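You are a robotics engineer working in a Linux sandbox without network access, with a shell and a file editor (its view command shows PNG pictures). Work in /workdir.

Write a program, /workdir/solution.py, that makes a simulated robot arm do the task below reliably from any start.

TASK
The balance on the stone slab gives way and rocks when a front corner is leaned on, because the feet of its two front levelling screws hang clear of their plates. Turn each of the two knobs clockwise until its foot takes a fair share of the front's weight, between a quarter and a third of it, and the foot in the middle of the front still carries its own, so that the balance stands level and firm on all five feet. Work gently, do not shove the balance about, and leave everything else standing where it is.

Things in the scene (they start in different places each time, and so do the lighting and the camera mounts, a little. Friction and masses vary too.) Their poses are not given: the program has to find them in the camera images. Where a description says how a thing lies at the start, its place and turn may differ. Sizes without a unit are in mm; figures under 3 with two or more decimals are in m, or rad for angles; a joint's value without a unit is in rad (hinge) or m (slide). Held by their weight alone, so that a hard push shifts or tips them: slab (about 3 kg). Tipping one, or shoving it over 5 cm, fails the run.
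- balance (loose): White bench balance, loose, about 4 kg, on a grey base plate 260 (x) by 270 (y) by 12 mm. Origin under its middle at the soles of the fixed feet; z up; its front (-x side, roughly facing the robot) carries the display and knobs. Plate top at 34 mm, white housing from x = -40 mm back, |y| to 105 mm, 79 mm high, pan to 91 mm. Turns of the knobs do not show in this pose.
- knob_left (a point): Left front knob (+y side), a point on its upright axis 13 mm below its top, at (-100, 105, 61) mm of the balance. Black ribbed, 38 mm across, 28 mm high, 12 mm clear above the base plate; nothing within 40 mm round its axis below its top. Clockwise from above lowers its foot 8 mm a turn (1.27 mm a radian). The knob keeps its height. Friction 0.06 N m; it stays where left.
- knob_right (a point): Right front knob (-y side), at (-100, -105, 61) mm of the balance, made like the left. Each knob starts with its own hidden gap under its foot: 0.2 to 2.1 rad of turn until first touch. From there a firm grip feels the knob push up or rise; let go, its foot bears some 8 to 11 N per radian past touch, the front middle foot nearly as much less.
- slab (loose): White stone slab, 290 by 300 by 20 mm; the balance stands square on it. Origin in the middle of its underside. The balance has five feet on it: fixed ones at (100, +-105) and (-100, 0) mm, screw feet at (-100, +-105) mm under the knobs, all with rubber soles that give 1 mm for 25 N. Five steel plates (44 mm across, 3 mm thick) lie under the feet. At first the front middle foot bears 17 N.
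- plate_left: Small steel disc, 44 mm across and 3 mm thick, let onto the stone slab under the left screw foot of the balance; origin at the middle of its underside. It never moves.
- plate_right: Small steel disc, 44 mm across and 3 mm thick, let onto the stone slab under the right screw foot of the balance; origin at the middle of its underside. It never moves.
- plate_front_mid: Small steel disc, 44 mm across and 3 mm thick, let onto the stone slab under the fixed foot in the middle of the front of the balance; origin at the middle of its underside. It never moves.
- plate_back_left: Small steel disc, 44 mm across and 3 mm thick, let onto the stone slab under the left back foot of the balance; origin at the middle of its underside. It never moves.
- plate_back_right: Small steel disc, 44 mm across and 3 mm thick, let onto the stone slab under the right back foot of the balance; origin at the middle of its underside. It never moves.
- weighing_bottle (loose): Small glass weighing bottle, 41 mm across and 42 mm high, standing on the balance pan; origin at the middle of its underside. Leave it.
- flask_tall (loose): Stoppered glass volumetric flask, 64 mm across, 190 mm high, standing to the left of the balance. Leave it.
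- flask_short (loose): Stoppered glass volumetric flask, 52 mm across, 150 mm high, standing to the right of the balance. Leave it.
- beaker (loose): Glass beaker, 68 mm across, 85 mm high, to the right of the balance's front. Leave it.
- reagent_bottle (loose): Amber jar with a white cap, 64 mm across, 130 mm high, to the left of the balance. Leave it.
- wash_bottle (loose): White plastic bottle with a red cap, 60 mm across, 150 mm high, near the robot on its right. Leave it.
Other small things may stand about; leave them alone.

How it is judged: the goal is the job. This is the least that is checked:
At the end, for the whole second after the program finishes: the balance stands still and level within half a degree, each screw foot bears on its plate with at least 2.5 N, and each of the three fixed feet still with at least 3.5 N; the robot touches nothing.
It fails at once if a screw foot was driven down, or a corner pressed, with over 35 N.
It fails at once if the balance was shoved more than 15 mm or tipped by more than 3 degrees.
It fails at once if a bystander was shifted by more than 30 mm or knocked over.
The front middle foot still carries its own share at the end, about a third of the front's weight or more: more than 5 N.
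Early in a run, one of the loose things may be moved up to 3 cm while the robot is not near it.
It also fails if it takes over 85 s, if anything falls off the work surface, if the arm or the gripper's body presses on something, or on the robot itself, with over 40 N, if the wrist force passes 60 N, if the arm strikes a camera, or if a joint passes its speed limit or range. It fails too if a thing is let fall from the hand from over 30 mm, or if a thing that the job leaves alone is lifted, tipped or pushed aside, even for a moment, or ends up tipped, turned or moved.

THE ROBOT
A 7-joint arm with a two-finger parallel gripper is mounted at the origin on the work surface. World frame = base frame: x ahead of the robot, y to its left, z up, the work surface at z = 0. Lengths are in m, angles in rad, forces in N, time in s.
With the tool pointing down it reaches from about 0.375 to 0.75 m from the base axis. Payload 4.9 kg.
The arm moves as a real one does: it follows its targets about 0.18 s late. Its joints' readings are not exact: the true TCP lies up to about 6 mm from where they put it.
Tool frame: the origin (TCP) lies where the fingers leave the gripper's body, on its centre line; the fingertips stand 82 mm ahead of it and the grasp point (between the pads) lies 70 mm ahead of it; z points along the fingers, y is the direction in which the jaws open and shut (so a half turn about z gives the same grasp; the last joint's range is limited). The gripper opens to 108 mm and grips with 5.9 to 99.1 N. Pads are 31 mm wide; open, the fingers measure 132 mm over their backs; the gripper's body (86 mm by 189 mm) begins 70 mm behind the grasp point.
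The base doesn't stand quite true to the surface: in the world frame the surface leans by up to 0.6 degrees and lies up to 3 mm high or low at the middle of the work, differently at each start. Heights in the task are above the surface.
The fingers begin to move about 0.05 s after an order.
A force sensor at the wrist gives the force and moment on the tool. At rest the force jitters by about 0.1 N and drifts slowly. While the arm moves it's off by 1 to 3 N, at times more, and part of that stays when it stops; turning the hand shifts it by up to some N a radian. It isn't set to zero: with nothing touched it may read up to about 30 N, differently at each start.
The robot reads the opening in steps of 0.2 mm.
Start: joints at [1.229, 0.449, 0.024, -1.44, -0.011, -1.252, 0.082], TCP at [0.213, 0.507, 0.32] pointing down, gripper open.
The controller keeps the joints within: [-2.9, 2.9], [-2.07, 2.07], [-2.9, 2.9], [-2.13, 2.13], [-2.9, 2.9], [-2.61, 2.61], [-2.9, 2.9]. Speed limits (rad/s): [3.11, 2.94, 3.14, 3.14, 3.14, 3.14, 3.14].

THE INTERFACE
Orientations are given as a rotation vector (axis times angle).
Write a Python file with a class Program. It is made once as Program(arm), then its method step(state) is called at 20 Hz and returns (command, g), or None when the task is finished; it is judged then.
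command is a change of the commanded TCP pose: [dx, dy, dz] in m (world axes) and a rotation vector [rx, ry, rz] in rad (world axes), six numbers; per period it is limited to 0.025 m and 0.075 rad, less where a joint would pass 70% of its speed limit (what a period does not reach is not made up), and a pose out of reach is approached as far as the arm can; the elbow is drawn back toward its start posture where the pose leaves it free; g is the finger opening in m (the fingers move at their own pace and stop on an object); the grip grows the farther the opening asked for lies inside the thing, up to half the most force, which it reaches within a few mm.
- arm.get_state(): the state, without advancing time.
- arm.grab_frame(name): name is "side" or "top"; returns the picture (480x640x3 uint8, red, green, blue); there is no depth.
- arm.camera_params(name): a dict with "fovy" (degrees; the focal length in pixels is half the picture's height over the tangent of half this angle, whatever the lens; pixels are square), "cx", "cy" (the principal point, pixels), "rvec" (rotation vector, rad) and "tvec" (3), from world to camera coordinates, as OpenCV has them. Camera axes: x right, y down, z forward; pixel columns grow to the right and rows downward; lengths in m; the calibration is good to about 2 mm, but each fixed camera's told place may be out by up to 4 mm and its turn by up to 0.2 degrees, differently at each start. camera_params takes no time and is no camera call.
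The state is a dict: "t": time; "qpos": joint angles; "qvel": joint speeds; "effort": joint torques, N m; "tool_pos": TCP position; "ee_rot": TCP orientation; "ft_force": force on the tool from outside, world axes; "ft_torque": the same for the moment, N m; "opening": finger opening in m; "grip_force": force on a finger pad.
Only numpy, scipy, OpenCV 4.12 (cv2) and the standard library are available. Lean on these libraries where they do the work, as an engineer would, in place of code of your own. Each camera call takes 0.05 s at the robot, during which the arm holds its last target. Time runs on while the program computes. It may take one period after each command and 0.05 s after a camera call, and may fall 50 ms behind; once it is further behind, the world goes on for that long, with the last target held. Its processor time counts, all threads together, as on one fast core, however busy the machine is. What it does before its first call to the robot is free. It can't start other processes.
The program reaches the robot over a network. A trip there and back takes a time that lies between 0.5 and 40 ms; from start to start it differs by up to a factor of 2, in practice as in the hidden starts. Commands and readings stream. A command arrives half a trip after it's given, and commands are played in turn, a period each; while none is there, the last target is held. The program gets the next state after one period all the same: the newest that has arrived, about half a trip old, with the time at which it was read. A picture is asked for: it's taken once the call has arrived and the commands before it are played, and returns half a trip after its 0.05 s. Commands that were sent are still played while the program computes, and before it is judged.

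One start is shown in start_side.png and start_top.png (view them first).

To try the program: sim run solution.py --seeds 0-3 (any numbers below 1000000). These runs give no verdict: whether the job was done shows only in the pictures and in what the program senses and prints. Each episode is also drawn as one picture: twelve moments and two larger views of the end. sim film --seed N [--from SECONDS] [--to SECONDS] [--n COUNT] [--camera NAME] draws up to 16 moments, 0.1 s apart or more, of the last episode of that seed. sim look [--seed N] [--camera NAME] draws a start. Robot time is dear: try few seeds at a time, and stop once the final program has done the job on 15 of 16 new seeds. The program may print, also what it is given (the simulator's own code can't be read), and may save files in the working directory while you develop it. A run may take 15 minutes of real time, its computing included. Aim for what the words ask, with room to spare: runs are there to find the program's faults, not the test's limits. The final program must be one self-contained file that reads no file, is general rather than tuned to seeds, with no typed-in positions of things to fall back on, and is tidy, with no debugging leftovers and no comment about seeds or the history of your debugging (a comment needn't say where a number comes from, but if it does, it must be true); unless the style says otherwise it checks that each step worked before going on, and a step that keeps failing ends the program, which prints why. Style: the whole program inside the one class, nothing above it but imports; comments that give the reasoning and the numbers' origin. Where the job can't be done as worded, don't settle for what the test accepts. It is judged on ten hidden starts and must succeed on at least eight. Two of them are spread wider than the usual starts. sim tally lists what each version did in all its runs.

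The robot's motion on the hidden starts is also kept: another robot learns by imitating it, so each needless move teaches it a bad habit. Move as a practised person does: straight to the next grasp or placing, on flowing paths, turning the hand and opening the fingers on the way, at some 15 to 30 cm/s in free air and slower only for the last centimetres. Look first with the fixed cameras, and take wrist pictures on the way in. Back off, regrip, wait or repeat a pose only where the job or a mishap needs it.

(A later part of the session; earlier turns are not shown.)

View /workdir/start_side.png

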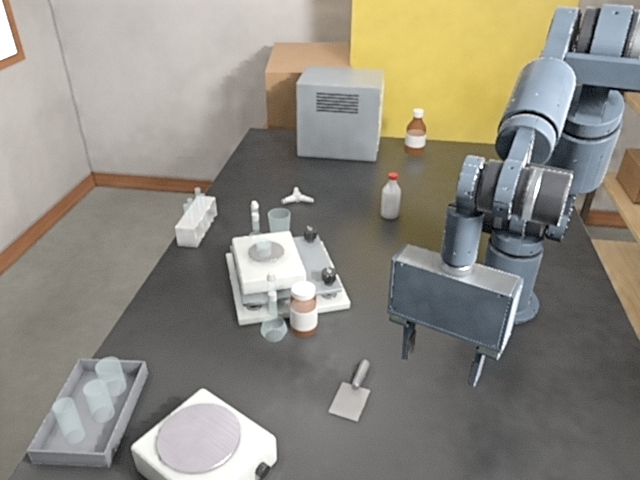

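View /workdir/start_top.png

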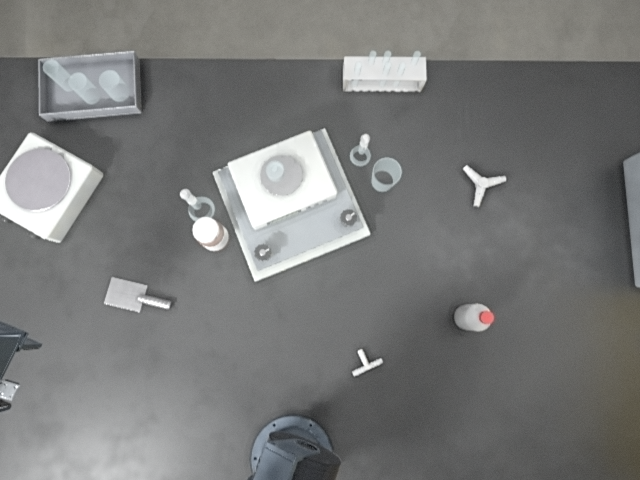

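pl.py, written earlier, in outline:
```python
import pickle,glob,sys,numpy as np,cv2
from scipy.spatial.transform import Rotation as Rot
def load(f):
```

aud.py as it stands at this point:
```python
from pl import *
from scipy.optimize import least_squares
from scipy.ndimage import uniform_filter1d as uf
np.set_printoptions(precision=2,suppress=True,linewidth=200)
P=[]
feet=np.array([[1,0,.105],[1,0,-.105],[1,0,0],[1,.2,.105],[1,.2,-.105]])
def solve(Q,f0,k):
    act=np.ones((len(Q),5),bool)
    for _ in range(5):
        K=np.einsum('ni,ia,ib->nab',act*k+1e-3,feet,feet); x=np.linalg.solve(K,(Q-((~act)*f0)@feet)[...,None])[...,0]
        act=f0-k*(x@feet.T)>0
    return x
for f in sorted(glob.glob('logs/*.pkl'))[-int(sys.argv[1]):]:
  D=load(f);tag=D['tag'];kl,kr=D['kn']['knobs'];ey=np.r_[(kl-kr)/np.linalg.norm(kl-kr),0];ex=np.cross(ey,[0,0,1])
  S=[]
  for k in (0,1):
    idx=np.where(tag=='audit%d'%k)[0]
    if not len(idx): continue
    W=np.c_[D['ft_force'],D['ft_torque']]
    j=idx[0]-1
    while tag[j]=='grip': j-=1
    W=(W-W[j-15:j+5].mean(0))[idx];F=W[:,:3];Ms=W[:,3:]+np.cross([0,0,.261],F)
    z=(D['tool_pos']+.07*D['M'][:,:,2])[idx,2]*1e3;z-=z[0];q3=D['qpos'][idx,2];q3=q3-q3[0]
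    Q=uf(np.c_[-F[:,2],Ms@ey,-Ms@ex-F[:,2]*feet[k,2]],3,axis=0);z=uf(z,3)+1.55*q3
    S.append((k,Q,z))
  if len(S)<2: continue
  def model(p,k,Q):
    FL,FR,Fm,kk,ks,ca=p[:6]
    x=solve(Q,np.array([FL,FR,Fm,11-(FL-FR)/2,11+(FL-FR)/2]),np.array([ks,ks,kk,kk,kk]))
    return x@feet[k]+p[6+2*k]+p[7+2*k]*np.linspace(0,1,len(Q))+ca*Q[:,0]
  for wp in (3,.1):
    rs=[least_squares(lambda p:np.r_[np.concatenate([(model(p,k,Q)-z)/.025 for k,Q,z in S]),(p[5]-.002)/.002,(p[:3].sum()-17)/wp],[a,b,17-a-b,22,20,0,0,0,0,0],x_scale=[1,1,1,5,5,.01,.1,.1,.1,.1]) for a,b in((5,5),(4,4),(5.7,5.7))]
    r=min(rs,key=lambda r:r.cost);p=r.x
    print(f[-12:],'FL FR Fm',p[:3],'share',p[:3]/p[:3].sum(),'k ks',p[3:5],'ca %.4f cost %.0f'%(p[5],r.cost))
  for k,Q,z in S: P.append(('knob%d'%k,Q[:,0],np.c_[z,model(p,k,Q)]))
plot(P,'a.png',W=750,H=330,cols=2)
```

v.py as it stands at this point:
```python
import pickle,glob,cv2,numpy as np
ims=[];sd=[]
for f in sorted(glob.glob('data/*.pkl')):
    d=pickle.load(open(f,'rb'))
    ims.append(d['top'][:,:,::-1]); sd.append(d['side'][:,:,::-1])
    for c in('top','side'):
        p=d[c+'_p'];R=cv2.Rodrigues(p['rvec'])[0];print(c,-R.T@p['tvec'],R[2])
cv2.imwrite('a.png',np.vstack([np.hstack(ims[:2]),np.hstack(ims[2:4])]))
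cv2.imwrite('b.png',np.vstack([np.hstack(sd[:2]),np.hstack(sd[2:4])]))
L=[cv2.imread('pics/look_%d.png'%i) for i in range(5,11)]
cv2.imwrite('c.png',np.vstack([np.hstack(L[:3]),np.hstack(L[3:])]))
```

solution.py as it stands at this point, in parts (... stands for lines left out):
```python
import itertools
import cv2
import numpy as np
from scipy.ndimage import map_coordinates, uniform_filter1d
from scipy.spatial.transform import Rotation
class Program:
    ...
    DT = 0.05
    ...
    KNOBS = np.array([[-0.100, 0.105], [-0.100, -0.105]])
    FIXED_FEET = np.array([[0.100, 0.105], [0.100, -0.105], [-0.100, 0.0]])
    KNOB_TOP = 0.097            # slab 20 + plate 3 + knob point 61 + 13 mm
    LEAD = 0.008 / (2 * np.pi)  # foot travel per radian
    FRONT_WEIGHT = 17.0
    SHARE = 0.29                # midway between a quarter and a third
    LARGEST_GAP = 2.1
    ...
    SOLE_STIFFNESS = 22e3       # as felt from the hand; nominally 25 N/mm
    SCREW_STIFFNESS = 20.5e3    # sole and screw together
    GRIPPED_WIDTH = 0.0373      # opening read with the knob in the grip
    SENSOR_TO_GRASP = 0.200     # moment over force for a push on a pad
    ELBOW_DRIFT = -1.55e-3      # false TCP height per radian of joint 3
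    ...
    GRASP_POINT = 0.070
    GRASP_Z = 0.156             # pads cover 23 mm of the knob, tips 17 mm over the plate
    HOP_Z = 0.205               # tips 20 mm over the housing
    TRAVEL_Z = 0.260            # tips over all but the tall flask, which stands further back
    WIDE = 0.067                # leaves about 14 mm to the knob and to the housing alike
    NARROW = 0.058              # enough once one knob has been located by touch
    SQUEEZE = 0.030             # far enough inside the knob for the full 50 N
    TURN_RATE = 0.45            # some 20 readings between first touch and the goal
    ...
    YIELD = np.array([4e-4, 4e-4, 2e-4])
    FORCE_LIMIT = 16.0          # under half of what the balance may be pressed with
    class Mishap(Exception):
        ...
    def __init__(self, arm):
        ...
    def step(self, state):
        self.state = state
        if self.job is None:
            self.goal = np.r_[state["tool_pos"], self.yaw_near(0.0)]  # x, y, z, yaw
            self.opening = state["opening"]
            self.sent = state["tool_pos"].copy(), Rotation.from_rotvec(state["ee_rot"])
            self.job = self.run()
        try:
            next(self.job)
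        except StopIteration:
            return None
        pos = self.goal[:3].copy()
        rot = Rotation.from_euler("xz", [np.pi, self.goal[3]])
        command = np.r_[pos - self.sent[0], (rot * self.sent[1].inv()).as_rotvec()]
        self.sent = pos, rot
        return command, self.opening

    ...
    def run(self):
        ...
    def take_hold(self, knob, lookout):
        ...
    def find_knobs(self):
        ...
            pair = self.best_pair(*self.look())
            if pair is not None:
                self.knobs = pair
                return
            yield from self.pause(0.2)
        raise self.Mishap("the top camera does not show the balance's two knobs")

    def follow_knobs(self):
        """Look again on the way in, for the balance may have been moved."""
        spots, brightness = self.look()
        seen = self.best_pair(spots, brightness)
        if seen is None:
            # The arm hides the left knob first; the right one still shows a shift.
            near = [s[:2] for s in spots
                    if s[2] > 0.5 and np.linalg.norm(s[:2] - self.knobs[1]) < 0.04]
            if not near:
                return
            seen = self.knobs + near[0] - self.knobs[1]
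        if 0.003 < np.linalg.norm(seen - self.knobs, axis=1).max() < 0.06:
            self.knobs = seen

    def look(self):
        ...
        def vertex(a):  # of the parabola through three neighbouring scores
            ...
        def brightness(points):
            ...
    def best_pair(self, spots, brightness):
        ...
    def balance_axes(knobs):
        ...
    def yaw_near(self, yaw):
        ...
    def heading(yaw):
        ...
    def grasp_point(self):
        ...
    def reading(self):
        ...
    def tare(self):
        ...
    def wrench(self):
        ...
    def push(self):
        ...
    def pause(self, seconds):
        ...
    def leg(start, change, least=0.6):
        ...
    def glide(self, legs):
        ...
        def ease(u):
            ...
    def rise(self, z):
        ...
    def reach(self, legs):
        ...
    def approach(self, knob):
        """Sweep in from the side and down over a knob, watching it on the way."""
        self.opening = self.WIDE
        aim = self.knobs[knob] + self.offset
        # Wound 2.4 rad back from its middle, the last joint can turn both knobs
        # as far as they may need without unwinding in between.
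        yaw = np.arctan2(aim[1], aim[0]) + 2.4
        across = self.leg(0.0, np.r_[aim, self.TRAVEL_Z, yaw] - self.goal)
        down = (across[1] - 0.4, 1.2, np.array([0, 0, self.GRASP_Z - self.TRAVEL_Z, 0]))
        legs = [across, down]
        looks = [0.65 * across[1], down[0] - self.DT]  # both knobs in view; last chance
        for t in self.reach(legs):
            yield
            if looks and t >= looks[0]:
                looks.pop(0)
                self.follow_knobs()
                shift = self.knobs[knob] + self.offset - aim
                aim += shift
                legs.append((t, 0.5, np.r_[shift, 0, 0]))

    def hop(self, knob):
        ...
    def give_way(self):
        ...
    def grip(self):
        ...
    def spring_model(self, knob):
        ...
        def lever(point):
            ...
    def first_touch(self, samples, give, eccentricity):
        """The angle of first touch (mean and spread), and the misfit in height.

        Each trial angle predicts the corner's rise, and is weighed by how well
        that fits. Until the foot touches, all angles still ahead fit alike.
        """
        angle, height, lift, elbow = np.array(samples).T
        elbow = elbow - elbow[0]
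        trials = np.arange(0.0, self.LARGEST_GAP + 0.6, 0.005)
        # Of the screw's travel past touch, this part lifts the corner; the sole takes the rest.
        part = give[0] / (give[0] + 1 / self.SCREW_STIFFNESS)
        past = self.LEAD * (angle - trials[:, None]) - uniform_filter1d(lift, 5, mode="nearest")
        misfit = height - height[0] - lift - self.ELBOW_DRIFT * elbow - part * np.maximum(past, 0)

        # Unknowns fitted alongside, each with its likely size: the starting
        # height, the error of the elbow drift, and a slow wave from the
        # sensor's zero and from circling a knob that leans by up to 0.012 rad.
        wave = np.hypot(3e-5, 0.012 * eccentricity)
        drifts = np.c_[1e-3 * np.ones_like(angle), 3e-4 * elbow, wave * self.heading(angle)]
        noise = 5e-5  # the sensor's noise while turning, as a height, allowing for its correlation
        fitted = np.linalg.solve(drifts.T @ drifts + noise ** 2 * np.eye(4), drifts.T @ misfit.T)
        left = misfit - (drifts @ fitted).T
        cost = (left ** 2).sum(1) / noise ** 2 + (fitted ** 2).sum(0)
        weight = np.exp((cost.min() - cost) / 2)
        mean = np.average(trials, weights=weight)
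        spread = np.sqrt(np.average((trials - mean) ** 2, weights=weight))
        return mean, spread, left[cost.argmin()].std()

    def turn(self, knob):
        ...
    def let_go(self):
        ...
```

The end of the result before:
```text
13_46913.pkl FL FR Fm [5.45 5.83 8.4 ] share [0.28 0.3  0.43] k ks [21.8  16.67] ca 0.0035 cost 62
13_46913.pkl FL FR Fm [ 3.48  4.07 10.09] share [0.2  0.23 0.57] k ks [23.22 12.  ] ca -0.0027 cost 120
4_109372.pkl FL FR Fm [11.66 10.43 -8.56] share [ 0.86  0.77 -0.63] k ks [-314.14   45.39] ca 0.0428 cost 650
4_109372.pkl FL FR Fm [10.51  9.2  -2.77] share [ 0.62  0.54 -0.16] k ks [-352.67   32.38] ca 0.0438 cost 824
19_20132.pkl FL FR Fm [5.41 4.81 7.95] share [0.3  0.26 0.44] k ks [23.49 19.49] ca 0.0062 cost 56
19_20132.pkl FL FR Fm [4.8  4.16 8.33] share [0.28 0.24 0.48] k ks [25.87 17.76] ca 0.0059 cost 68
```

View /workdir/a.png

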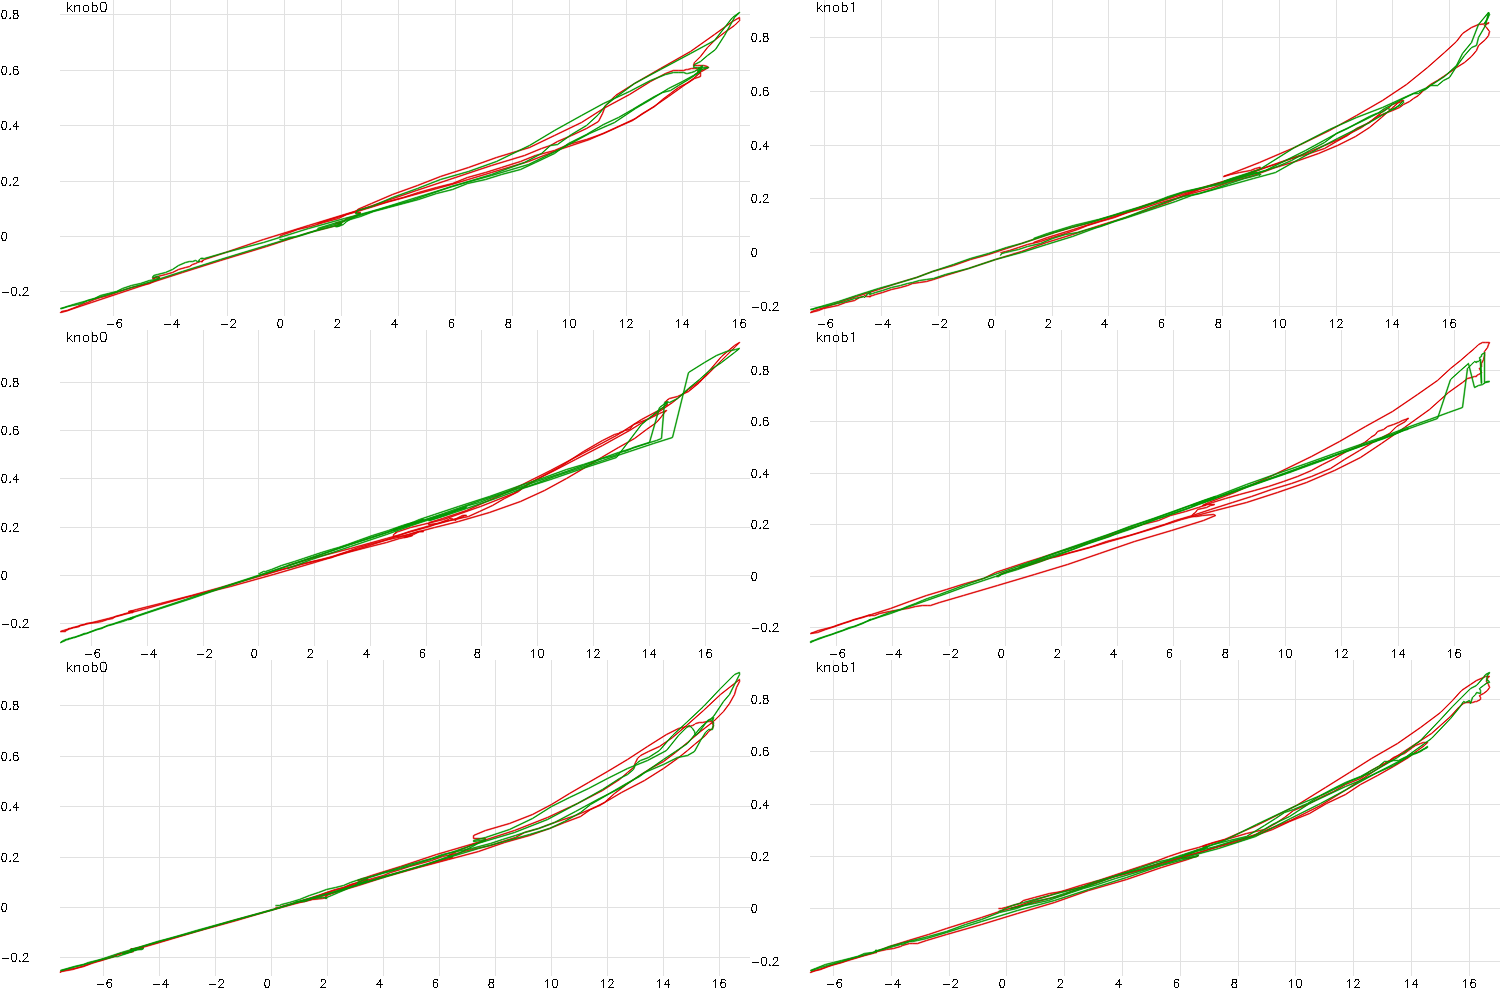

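```bash
cd /workdir; sed -i 's/x_scale=\[1,1,1,5,5,.01,.1,.1,.1,.1\])/x_scale=[1,1,1,5,5,.01,.1,.1,.1,.1],bounds=([1,1,1,15,10,-.01,-1,-1,-1,-1],[9,9,14,32,32,.012,1,1,1,1]))/; s/for wp in (3,.1)/for wp in (3,)/' aud.py; python3 aud.py 3
cat > tr.py <<'E'
from pl import *
from solution import Program
P=[]
for f in sorted(glob.glob('logs/*.pkl'))[-int(sys.argv[1]):]:
  D=load(f)
  for k,((S,give,e),hist) in enumerate(D['kn']['turns']):
    a,h,l,el=np.array(S).T;t0=hist[-1][0];part=give[0]/(give[0]+1/Program.SCREW_STIFFNESS)
    u=h-h[0]-l-Program.ELBOW_DRIFT*(el-el[0]); u-=u[:6].mean()
    from scipy.ndimage import uniform_filter1d as uf
    P.append(('%s knob%d t0=%.2f last ests %s'%(f[-10:],k,t0,np.round([x[0] for x in hist[-16::5]],2)),a,np.c_[u,part*np.maximum(0,Program.LEAD*(a-t0)-uf(l,5))]*1e3))
plot(P,'a.png',W=480 if len(P)>8 else 750,H=200,cols=4 if len(P)>8 else 2)
E
python3 tr.py 3
```

View /workdir/a.png

```text
13_46913.pkl FL FR Fm [5.45 5.83 8.4 ] share [0.28 0.3  0.43] k ks [21.8  16.67] ca 0.0035 cost 62
4_109372.pkl FL FR Fm [4.81 5.76 8.8 ] share [0.25 0.3  0.45] k ks [19.8  16.62] ca 0.0009 cost 37
19_20132.pkl FL FR Fm [5.41 4.81 7.95] share [0.3  0.26 0.44] k ks [23.49 19.49] ca 0.0062 cost 56
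```

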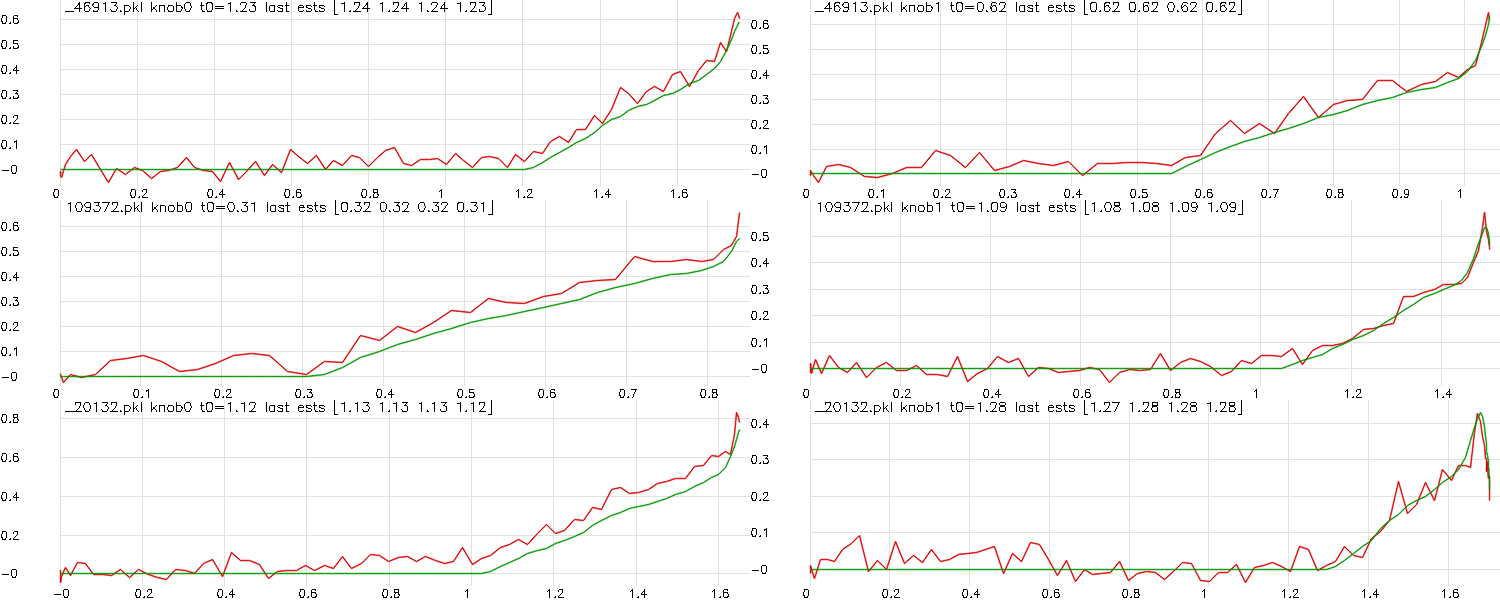

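```bash
cd /workdir; python3 - <<'E'
s=open('solution.py').read()
s=s.replace('''        pos = self.goal[:3].copy()
        rot = Rotation.from_euler("xz", [np.pi, self.goal[3]])
        command = np.r_[pos - self.sent[0], (rot * self.sent[1].inv()).as_rotvec()]
        self.sent = pos, rot
        return command, self.opening
''','''        pos, rot = self.sent
        move = self.goal[:3] - pos
        turn = (Rotation.from_euler("xz", [np.pi, self.goal[3]]) * rot.inv()).as_rotvec()
        # Keep within the controller's limits, so that the commanded pose stays known.
        move /= max(1.0, np.linalg.norm(move) / 0.025)
        turn /= max(1.0, np.linalg.norm(turn) / 0.075)
        self.sent = pos + move, Rotation.from_rotvec(turn) * rot
        return np.r_[move, turn], self.opening
''')
s=s.replace('''    def follow_knobs(self):
        """Look again on the way in, for''','''    def follow_knobs(self, knob):
        """Look again on the way to a knob, for''')
s=s.replace('''            # The arm hides the left knob first; the right one still shows a shift.
            near = [s[:2] for s in spots
                    if s[2] > 0.5 and np.linalg.norm(s[:2] - self.knobs[1]) < 0.04]
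            if not near:
                return
            seen = self.knobs + near[0] - self.knobs[1]
''','''            # The arm hides the knob it is heading for; the other still shows a shift.
            other = self.knobs[1 - knob]
            near = [s[:2] for s in spots if s[2] > 0.45 and np.linalg.norm(s[:2] - other) < 0.04]
            if not near:
                return
            seen = self.knobs + near[0] - other
''')
s=s.replace("self.follow_knobs()","self.follow_knobs(knob)")
open('solution.py','w').write(s)
E
mkdir -p looks; for s in $(seq 100 147); do p=$(sim look --seed $s --camera top | awk '{print $2}'); mv $p looks/$s.png; done
cat > td.py <<'E'
import glob,pickle,cv2,numpy as np,time
from solution import Program
ps=[pickle.load(open(f,'rb'))['top_p'] for f in sorted(glob.glob('data/*.pkl'))]
p=dict(ps[0]);p['rvec']=np.mean([q['rvec'] for q in ps],0);p['tvec']=np.mean([q['tvec'] for q in ps],0)
class A:
    def grab_frame(s,n): return s.im
    def camera_params(s,n): return p
a=A();P=Program(a);T=[]
for f in sorted(glob.glob('looks/*.png')):
    im=cv2.imread(f);a.im=im[:,:,::-1].copy();t=time.process_time();sp,b=P.look();r=P.best_pair(sp,b);t=time.process_time()-t
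    if r is None: print(f,'NONE',np.round(sp[:4],3).tolist())
    else:
        sc=[s[2] for k in r for s in sp if np.allclose(s[:2],k)];ot=max([s[2] for s in sp if not any(np.allclose(s[:2],k) for k in r)])
        ax=P.balance_axes(r);c=r.mean(0)
        h=np.array([(x,y) for x in np.linspace(-.025,.1,6) for y in(-.09,-.07,.07,.09)]);g=np.array([(x,y) for x in(-.115,-.1,-.085) for y in np.linspace(-.07,.07,7)])
        print(f,np.round(sc,2),'other %.2f d %.3f yaw %.2f ratio %.2f t %.3f'%(ot,np.linalg.norm(r[0]-r[1]),np.arctan2(ax[0,1],ax[0,0]),np.percentile(b(c+(h+[.1,0])@ax),15)/np.median(b(c+(g+[.1,0])@ax)),t),r.round(2).ravel())
        fo=240/np.tan(np.radians(p['fovy'])/2)
        for uv in cv2.projectPoints(np.c_[r,[.097,.097]],p['rvec'],p['tvec'],np.array([[fo,0,p['cx']],[0,fo,p['cy']],[0,0,1]]),None)[0][:,0]: cv2.circle(im,tuple(int(x) for x in uv),13,(0,0,255),1)
    T.append(im[100:320,150:450])
cv2.imwrite('a.png',np.vstack([np.hstack(T[i:i+6]) for i in range(0,48,6)]))
E
python3 td.py
```

View /workdir/a.png

```text
looks/100.png [0.61 0.83] other 0.42 d 0.209 yaw -0.01 ratio 1.62 t 0.037 [0.44 0.25 0.44 0.05]
looks/101.png [0.74 0.84] other 0.47 d 0.214 yaw -0.44 ratio 1.21 t 0.025 [ 0.56 -0.01  0.47 -0.2 ]
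looks/102.png [0.72 0.79] other 0.48 d 0.206 yaw -0.37 ratio 1.24 t 0.025 [ 0.52  0.08  0.45 -0.11]
looks/103.png [0.53 0.75] other 0.44 d 0.212 yaw 0.21 ratio 1.29 t 0.026 [ 0.49  0.14  0.54 -0.06]
looks/104.png [0.64 0.77] other 0.41 d 0.212 yaw -0.46 ratio 1.33 t 0.026 [ 0.54  0.17  0.44 -0.01]
looks/105.png [0.67 0.78] other 0.48 d 0.212 yaw -0.04 ratio 1.32 t 0.025 [ 0.46  0.16  0.45 -0.05]
looks/106.png [0.65 0.77] other 0.47 d 0.207 yaw -0.04 ratio 1.22 t 0.027 [ 0.49  0.09  0.49 -0.12]
looks/107.png [0.86 0.87] other 0.42 d 0.207 yaw 0.04 ratio 1.37 t 0.029 [ 0.52  0.09  0.53 -0.11]
looks/108.png [0.6  0.75] other 0.40 d 0.213 yaw -0.41 ratio 1.33 t 0.028 [ 0.51  0.19  0.43 -0.01]
looks/109.png [0.7  0.76] other 0.48 d 0.212 yaw -0.00 ratio 1.33 t 0.031 [ 0.43  0.15  0.43 -0.07]
looks/110.png [0.75 0.8 ] other 0.40 d 0.211 yaw 0.25 ratio 1.31 t 0.029 [ 0.43  0.02  0.49 -0.19]
looks/111.png [0.74 0.79] other 0.37 d 0.208 yaw -0.19 ratio 1.37 t 0.026 [ 0.5  -0.02  0.46 -0.22]
looks/112.png [0.56 0.74] other 0.48 d 0.210 yaw 0.23 ratio 1.30 t 0.030 [0.43 0.27 0.48 0.07]
looks/113.png [0.68 0.78] other 0.42 d 0.207 yaw 0.24 ratio 1.36 t 0.026 [ 0.41  0.05  0.46 -0.15]
looks/114.png [0.7  0.81] other 0.41 d 0.214 yaw -0.35 ratio 1.38 t 0.027 [ 0.54 -0.03  0.46 -0.23]
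looks/115.png [0.68 0.77] other 0.38 d 0.214 yaw 0.35 ratio 1.33 t 0.028 [ 0.48  0.06  0.55 -0.14]
looks/116.png [0.69 0.72] other 0.60 d 0.214 yaw 0.05 ratio 1.34 t 0.027 [ 0.47  0.14  0.48 -0.07]
looks/117.png [0.79 0.83] other 0.36 d 0.211 yaw -0.05 ratio 1.30 t 0.029 [ 0.48 -0.02  0.47 -0.23]
looks/118.png [0.58 0.72] other 0.47 d 0.209 yaw 0.05 ratio 1.25 t 0.029 [0.48 0.25 0.49 0.04]
looks/119.png [0.74 0.81] other 0.49 d 0.213 yaw -0.19 ratio 1.61 t 0.024 [ 0.47  0.06  0.43 -0.15]
looks/120.png [0.81 0.81] other 0.38 d 0.208 yaw -0.18 ratio 1.38 t 0.027 [ 0.5  -0.03  0.46 -0.23]
looks/121.png [0.71 0.77] other 0.38 d 0.210 yaw -0.00 ratio 1.48 t 0.027 [ 0.46  0.01  0.46 -0.2 ]
looks/122.png [0.72 0.8 ] other 0.50 d 0.207 yaw -0.49 ratio 1.28 t 0.025 [ 0.55  0.04  0.45 -0.14]
looks/123.png [0.74 0.83] other 0.39 d 0.207 yaw -0.47 ratio 1.35 t 0.024 [ 0.47 -0.07  0.37 -0.26]
looks/124.png [0.67 0.74] other 0.59 d 0.211 yaw 0.55 ratio 1.32 t 0.026 [ 0.41  0.14  0.52 -0.04]
looks/125.png [0.64 0.73] other 0.47 d 0.211 yaw 0.25 ratio 1.35 t 0.022 [ 0.46  0.19  0.51 -0.02]
looks/126.png [0.8  0.82] other 0.43 d 0.209 yaw 0.44 ratio 1.30 t 0.024 [ 0.44  0.08  0.53 -0.11]
looks/127.png [0.69 0.74] other 0.40 d 0.209 yaw 0.45 ratio 1.45 t 0.022 [ 0.41  0.1   0.5  -0.08]
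looks/128.png [0.81 0.85] other 0.49 d 0.208 yaw -0.11 ratio 1.48 t 0.027 [ 0.47  0.03  0.45 -0.18]
looks/129.png [0.76 0.77] other 0.44 d 0.209 yaw 0.48 ratio 1.33 t 0.025 [ 0.44  0.02  0.54 -0.16]
looks/130.png [0.72 0.81] other 0.49 d 0.206 yaw -0.20 ratio 1.23 t 0.024 [ 0.46  0.11  0.42 -0.09]
looks/131.png [0.62 0.71] other 0.47 d 0.208 yaw -0.18 ratio 1.27 t 0.026 [ 0.54  0.16  0.5  -0.05]
looks/132.png [0.66 0.72] other 0.46 d 0.210 yaw 0.24 ratio 1.31 t 0.023 [ 0.43  0.19  0.48 -0.01]
looks/133.png [0.7  0.81] other 0.50 d 0.207 yaw -0.31 ratio 1.28 t 0.030 [ 0.5   0.06  0.44 -0.14]
looks/134.png [0.65 0.69] other 0.40 d 0.210 yaw 0.38 ratio 1.39 t 0.028 [ 0.42  0.02  0.5  -0.17]
looks/135.png [0.61 0.6 ] other 0.44 d 0.210 yaw 0.07 ratio 1.52 t 0.027 [ 0.42  0.08  0.44 -0.13]
looks/136.png [0.75 0.76] other 0.56 d 0.213 yaw 0.35 ratio 1.41 t 0.019 [ 0.46  0.05  0.54 -0.15]
looks/137.png [0.67 0.78] other 0.43 d 0.207 yaw -0.22 ratio 1.43 t 0.022 [ 0.48  0.    0.43 -0.2 ]
looks/138.png [0.67 0.71] other 0.39 d 0.209 yaw 0.70 ratio 1.48 t 0.026 [0.44 0.17 0.57 0.01]
looks/139.png [0.63 0.74] other 0.48 d 0.208 yaw 0.09 ratio 1.46 t 0.026 [ 0.43  0.14  0.45 -0.06]
looks/140.png [0.73 0.73] other 0.47 d 0.212 yaw 0.12 ratio 1.32 t 0.029 [ 0.41  0.12  0.44 -0.09]
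looks/141.png [0.62 0.77] other 0.42 d 0.211 yaw -0.17 ratio 1.35 t 0.028 [ 0.46  0.19  0.42 -0.02]
looks/142.png [0.72 0.77] other 0.39 d 0.214 yaw -0.01 ratio 1.33 t 0.025 [ 0.5  -0.    0.5  -0.22]
looks/143.png [0.69 0.8 ] other 0.46 d 0.214 yaw -0.46 ratio 1.33 t 0.030 [ 0.54  0.13  0.45 -0.06]
looks/144.png [0.67 0.71] other 0.45 d 0.211 yaw 0.02 ratio 1.44 t 0.027 [ 0.46  0.08  0.47 -0.13]
looks/145.png [0.7  0.85] other 0.43 d 0.213 yaw -0.41 ratio 1.26 t 0.026 [ 0.5  -0.02  0.41 -0.21]
looks/146.png [0.7  0.81] other 0.44 d 0.210 yaw 0.18 ratio 1.29 t 0.026 [ 0.43  0.03  0.47 -0.18]
looks/147.png [0.65 0.66] other 0.40 d 0.208 yaw 0.66 ratio 1.36 t 0.028 [0.43 0.2  0.55 0.03]
```

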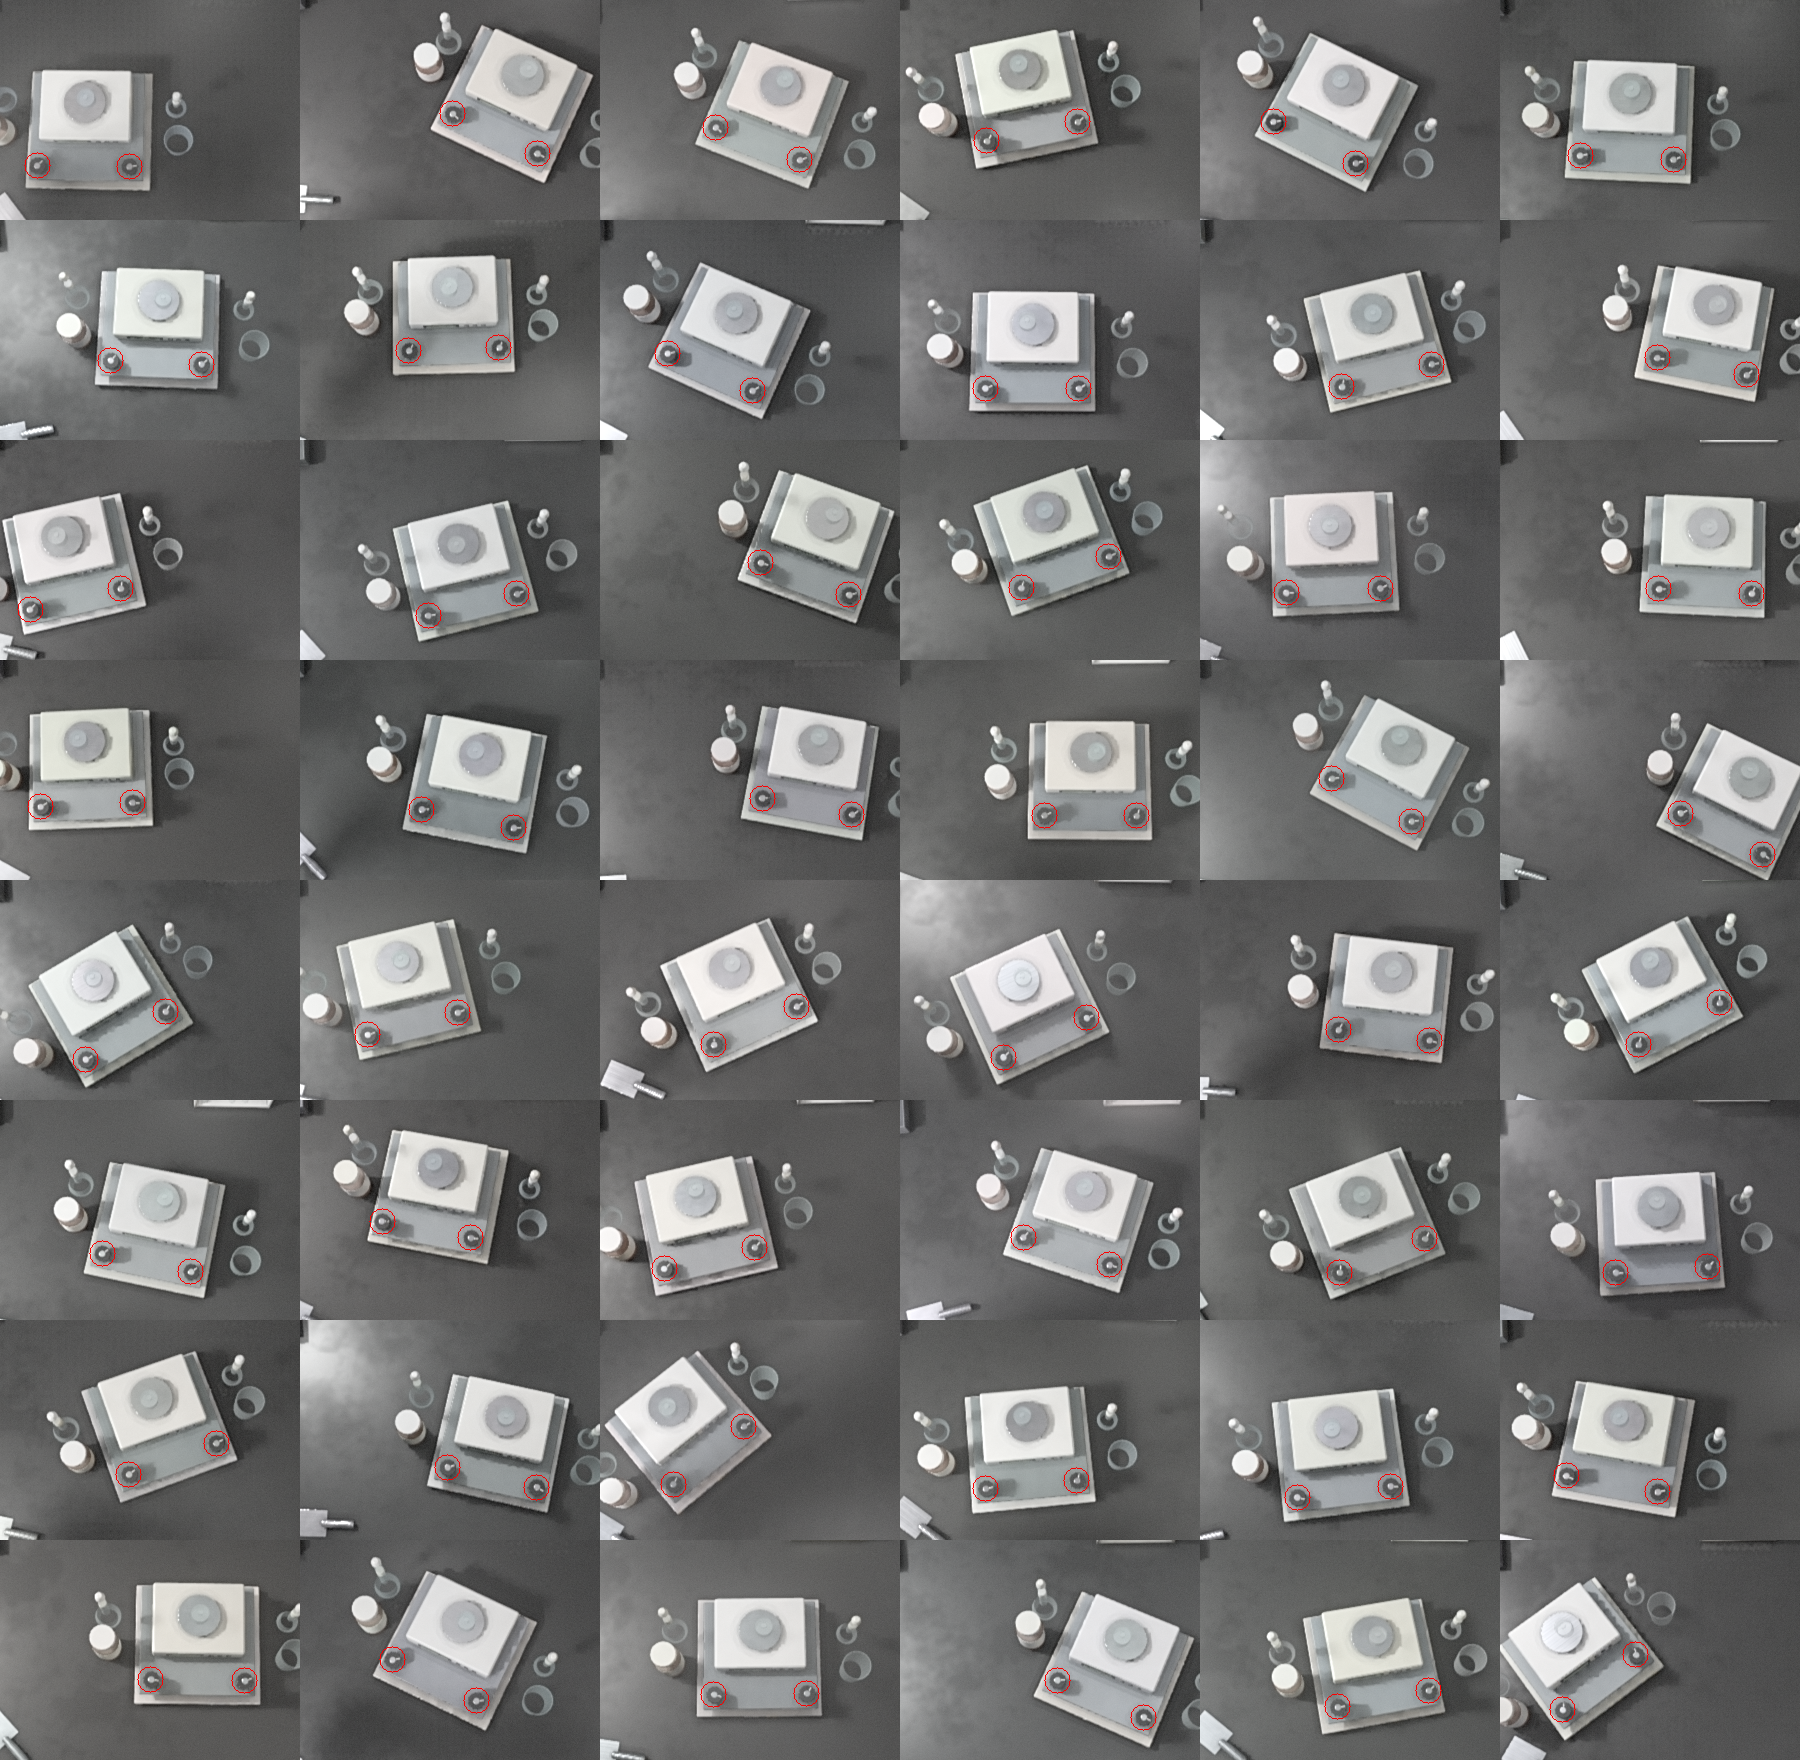

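```bash
cd /workdir; python3 mkdev.py audit; for s in 123 138 112 135 103; do sim run dev.py --seeds $s | cut -c1-110; done; python3 aud.py 5; python3 tr.py 5
```

View /workdir/a.png

```text
seed 123: ran (49.21 s)
  peaks (forces smoothed over 0.04 s; joint_speed as a share of its limit): {'wrist_N': 17.44, 'joint_speed': 
  printed:
    look t=0.00 [[0.4658, -0.0751], [0.3714, -0.2625]] [[0.371, -0.263, 0.829], [0.466, -0.075, 0.734], [0.882
    look t=2.15 [[0.4658, -0.0751], [0.3714, -0.2626]] [[0.371, -0.263, 0.827], [0.466, -0.075, 0.736], [0.362
    look t=2.85 [[0.4664, -0.0752], [0.3713, -0.2625]] [[0.371, -0.262, 0.82], [0.466, -0.075, 0.669], [0.645,
    left knob: touch at 1.50 +- 0.04 rad, turned 2.03 rad.
      offset [-0.7 -7.6] e 5.4 misfit 0.034 t 11.0583
    right knob: touch at 0.58 +- 0.03 rad, turned 1.00 rad.
      offset [-2.7 -7.7] e 2.1 misfit 0.030 t 17.6083
    Both screw feet are set.
seed 123 drawn, picture: /workdir/pics/film_12_123.png
1 run
seed 138: ran (49.35 s)
  peaks (forces smoothed over 0.04 s; joint_speed as a share of its limit): {'wrist_N': 17.31, 'joint_speed': 
  printed:
    look t=0.00 [[0.4416, 0.159], [0.5731, -0.0035]] [[0.573, -0.003, 0.701], [0.442, 0.159, 0.679], [0.752, 0
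    look t=1.45 [[0.4418, 0.1591], [0.5729, -0.0036]] [[0.573, -0.004, 0.753], [0.442, 0.159, 0.633], [0.624, 
    look t=1.80 [[0.4417, 0.1593], [0.5731, -0.0036]] [[0.573, -0.004, 0.76], [0.442, 0.159, 0.615], [0.431, 0
    left knob: touch at 1.05 +- 0.03 rad, turned 1.58 rad.
      offset [ 3.5 -0.2] e 3.1 misfit 0.028 t 9.1
    right knob: touch at 0.66 +- 0.04 rad, turned 1.08 rad.
      offset [ 2.7 -2.1] e 2.3 misfit 0.032 t 16.0
    Both screw feet are set.
seed 138 drawn, picture: /workdir/pics/film_13_138.png
1 run
seed 112: ran (52.06 s)
  peaks (forces smoothed over 0.04 s; joint_speed as a share of its limit): {'wrist_N': 17.21, 'joint_speed': 
  printed:
    look t=0.00 [[0.4117, 0.2676], [0.4612, 0.0652]] [[0.461, 0.065, 0.727], [0.412, 0.268, 0.556], [0.536, -0
    look t=1.55 [[0.4117, 0.2678], [0.4611, 0.0652]] [[0.461, 0.065, 0.756], [0.412, 0.268, 0.538], [0.536, -0
    look t=1.95 [[0.4117, 0.2678], [0.4612, 0.0653]] [[0.461, 0.065, 0.76], [0.412, 0.268, 0.537], [0.536, -0.
    left knob: touch at 1.21 +- 0.03 rad, turned 1.73 rad.
      offset [ 4.7 -4.2] e 5.2 misfit 0.028 t 9.5083
    right knob: touch at 1.90 +- 0.04 rad, turned 2.32 rad.
      offset [ 3.8 -6.8] e 2.9 misfit 0.031 t 19.0083
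    Both screw feet are set.
seed 112 drawn, picture: /workdir/pics/film_14_112.png
1 run
seed 135: ran (48.35 s)
  peaks (forces smoothed over 0.04 s; joint_speed as a share of its limit): {'wrist_N': 17.91, 'joint_speed': 
  printed:
    look t=0.00 [[0.4302, 0.0689], [0.4425, -0.1406]] [[0.43, 0.069, 0.61], [0.443, -0.141, 0.602], [0.502, -0
    look t=1.70 [[0.4302, 0.069], [0.4425, -0.1405]] [[0.443, -0.14, 0.576], [0.43, 0.069, 0.56], [0.502, -0.2
    look t=2.15 [[0.4302, 0.0692], [0.4425, -0.1406]] [[0.43, 0.069, 0.605], [0.443, -0.141, 0.574], [0.417, 0
    left knob: touch at 0.54 +- 0.04 rad, turned 1.07 rad.
      offset [ 4.2 -0.1] e 3.4 misfit 0.028 t 8.3
    right knob: touch at 1.56 +- 0.03 rad, turned 1.98 rad.
      offset [ 1.  -1.1] e 1.3 misfit 0.035 t 17.15
    Both screw feet are set.
seed 135 drawn, picture: /workdir/pics/film_15_135.png
1 run
seed 103: ran (51.5 s)
  peaks (forces smoothed over 0.04 s; joint_speed as a share of its limit): {'wrist_N': 17.25, 'joint_speed': 
  printed:
    look t=0.00 [[0.4742, 0.1379], [0.514, -0.0673]] [[0.514, -0.067, 0.763], [0.474, 0.138, 0.539], [0.579, -
    look t=1.55 [[0.4742, 0.138], [0.514, -0.0673]] [[0.514, -0.067, 0.766], [0.474, 0.138, 0.534], [0.579, -0
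    look t=1.95 [[0.4743, 0.1379], [0.5139, -0.0673]] [[0.514, -0.067, 0.765], [0.474, 0.138, 0.533], [0.579, 
    left knob: touch at 1.49 +- 0.04 rad, turned 2.02 rad.
      offset [  3.  -10.2] e 7.2 misfit 0.027 t 10.05
    right knob: touch at 1.23 +- 0.03 rad, turned 1.65 rad.
      offset [  2.8 -11.8] e 1.6 misfit 0.026 t 18.1
    Both screw feet are set.
seed 103 drawn, picture: /workdir/pics/film_16_103.png
1 run
5_166733.pkl FL FR Fm [5.66 5.2  8.96] share [0.29 0.26 0.45] k ks [22.08 17.45] ca 0.0045 cost 35
365_1747.pkl FL FR Fm [4.55 5.16 8.71] share [0.25 0.28 0.47] k ks [23.62 16.31] ca 0.0050 cost 68
2_115248.pkl FL FR Fm [5.69 5.06 9.36] share [0.28 0.25 0.47] k ks [21.81 17.16] ca 0.0042 cost 82
1_118296.pkl FL FR Fm [4.91 5.52 8.9 ] share [0.25 0.29 0.46] k ks [21.74 15.26] ca 0.0013 cost 32
19_22498.pkl FL FR Fm [6.06 4.88 8.48] share [0.31 0.25 0.44] k ks [22.18 18.33] ca 0.0049 cost 47
```

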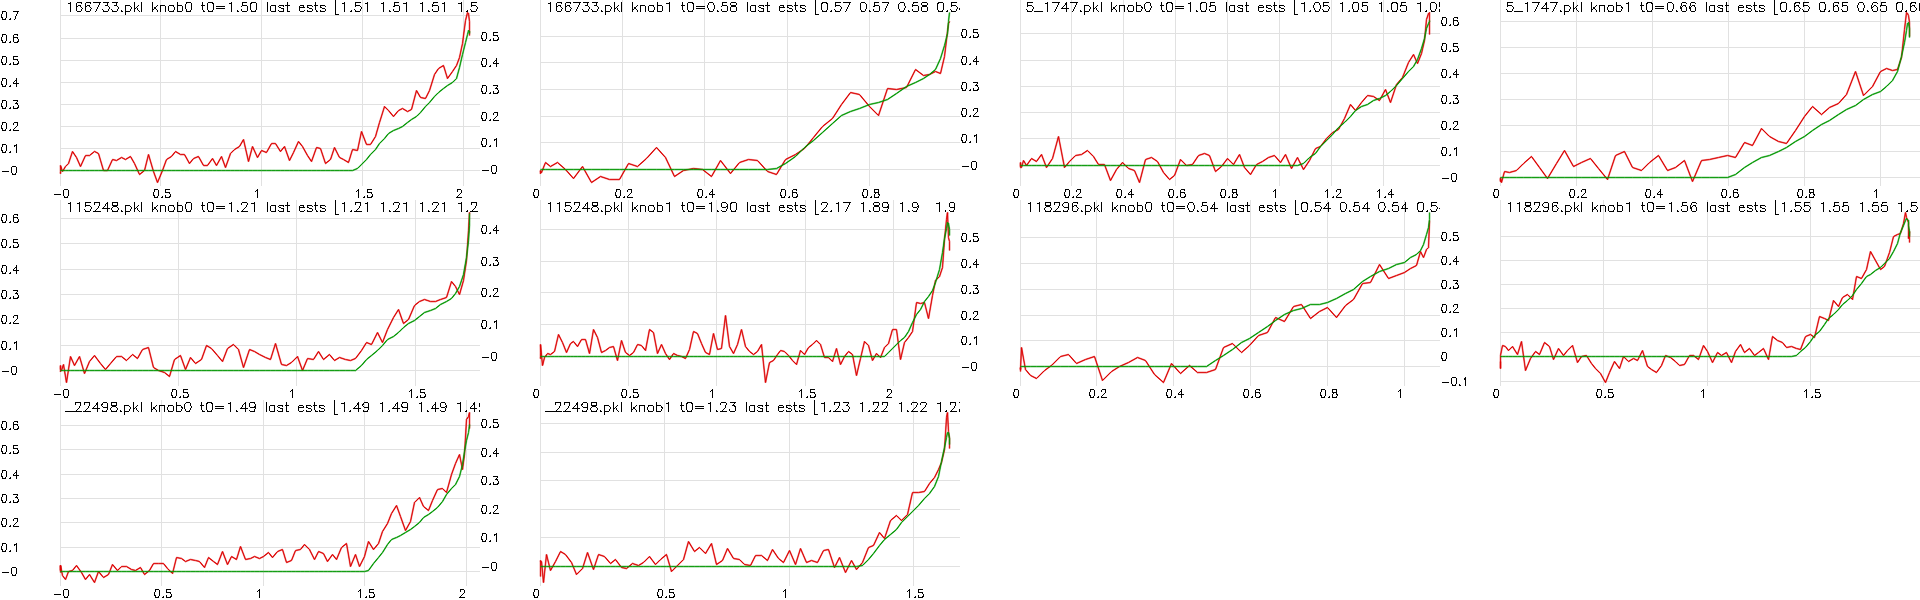

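```bash
cd /workdir; cat > sens.py <<'E'
from pl import *
np.set_printoptions(precision=2,suppress=True,linewidth=200)
src=open('solution.py').read()
T=[t for f in sorted(glob.glob('logs/*.pkl'))[-8:] for t in load(f)['kn']['turns']]
for sd in ('3e-4','6e-4','10e-4'):
    ns={};exec(src.replace('3e-4 * elbow',sd+' * elbow'),ns);P=ns['Program'](None)
    base=np.array([h[-1][0] for _,h in T])
    est=lambda:np.array([P.first_touch(*a)[0] for a,_ in T])-base
    d=est();print(sd,'same %.3f %.3f'%(d.mean(),d.std()))
    sh=[]
    for (S,g,e),h in T:
        S=np.array(S);S=S[S[:,0]>h[-1][0]-.2];sh.append(P.first_touch(S,g,e)[0]-h[-1][0])
    print('  short gap',np.array(sh))
    for c in(-2e-3,-1e-3,0):
        P.ELBOW_DRIFT=c;print('  drift',c,est())
E
python3 sens.py
python3 mkdev.py; cat >> dev.py <<'E'
    faked=0
    def find_knobs(s):
        yield from Base.find_knobs(s)
        if not s.faked: s.knobs=s.knobs+[0.02,-0.022]; s.faked=1
    def grip(s):
        s.tag='grip'; yield from Base.grip(s)
        s.faked+=1
        if s.faked==3: raise s.Mishap('injected grip failure')
E
sim run dev.py --seeds 7 | cut -c1-150
```

```text
3e-4 same 0.000 0.000
  short gap [-0.14 -0.19 -0.01 -0.05 -0.42  0.03 -0.38 -0.02 -0.01 -0.05 -0.06  0.02 -0.1  -0.6  -0.14 -0.01]
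  drift -0.002 [-0.    0.02  0.02  0.01  0.    0.    0.    0.02  0.    0.02 -0.    0.01  0.02  0.    0.    0.  ]
  drift -0.001 [ 0.   -0.03 -0.02 -0.01 -0.   -0.   -0.   -0.02 -0.   -0.03  0.   -0.01 -0.02 -0.   -0.   -0.  ]
  drift 0 [ 0.   -0.1  -0.12 -0.03 -0.   -0.   -0.   -0.1  -0.01 -0.08  0.   -0.02 -0.07 -0.01 -0.01 -0.  ]
6e-4 same 0.001 0.004
  short gap [-0.18 -0.22 -0.01 -0.13 -0.42  0.03 -0.4  -0.04 -0.02 -0.09 -0.12  0.02 -0.13 -0.59 -0.17 -0.01]
  drift -0.002 [-0.    0.01  0.02  0.    0.    0.    0.    0.01  0.    0.02 -0.    0.    0.    0.    0.    0.  ]
  drift -0.001 [ 0.   -0.01 -0.01 -0.   -0.   -0.   -0.   -0.01 -0.   -0.    0.   -0.   -0.01 -0.   -0.   -0.  ]
  drift 0 [ 0.   -0.03 -0.04 -0.01 -0.   -0.   -0.   -0.03 -0.   -0.03  0.   -0.01 -0.03 -0.   -0.   -0.  ]
10e-4 same 0.002 0.005
  short gap [-0.22 -0.24 -0.01 -0.24 -0.43  0.03 -0.43 -0.08 -0.04 -0.14 -0.22  0.03 -0.15 -0.58 -0.23 -0.02]
  drift -0.002 [-0.    0.01  0.02  0.    0.    0.    0.    0.01  0.    0.02 -0.    0.   -0.   -0.    0.    0.  ]
  drift -0.001 [ 0.    0.    0.   -0.    0.   -0.    0.   -0.   -0.    0.01 -0.    0.   -0.01 -0.   -0.    0.  ]
  drift 0 [ 0.   -0.   -0.01 -0.    0.   -0.   -0.   -0.01 -0.    0.    0.   -0.   -0.02 -0.   -0.   -0.  ]
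seed 7: ran (31.56 s)
  peaks (forces smoothed over 0.04 s; joint_speed as a share of its limit): {'wrist_N': 8.3, 'joint_speed': 0.51}
  printed:
    look t=0.00 [[0.4578, 0.2918], [0.4559, 0.0819]] [[0.456, 0.082, 0.684], [0.458, 0.292, 0.515], [0.501, -0.046, 0.454]]
    look t=1.50 [[0.4578, 0.2918], [0.4558, 0.0822]] [[0.456, 0.082, 0.789], [0.458, 0.292, 0.512], [0.501, -0.044, 0.462]]
    look t=1.85 [[0.4579, 0.2919], [0.4561, 0.082]] [[0.456, 0.082, 0.832], [0.458, 0.292, 0.52], [0.501, -0.045, 0.479]]
    left knob: touch at 1.82 +- 0.03 rad, turned 2.34 rad.
      offset [ 6.1 -0.1] e 6.0 misfit 0.029 t 10.8583
    Trying again: injected grip failure
    look t=18.66 [[0.4578, 0.2918], [0.456, 0.0819]] [[0.456, 0.082, 0.692], [0.458, 0.292, 0.532], [0.501, -0.046, 0.459]]
    look t=20.36 [[0.4575, 0.2939], [0.4559, 0.0818]] [[0.456, 0.082, 0.711], [0.501, -0.046, 0.464], [0.457, 0.294, 0.429]]
    look t=20.81 None [[0.456, 0.082, 0.701], [0.501, -0.046, 0.461], [0.54, 0.353, 0.414]]
    right knob: touch at 1.62 +- 0.03 rad, turned 2.04 rad.
      offset [ 4.6 -1. ] e 0.8 misfit 0.030 t 29.3083
    Both screw feet are set.
seed 7 drawn, picture: /workdir/pics/film_17_7.png
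1 run
```

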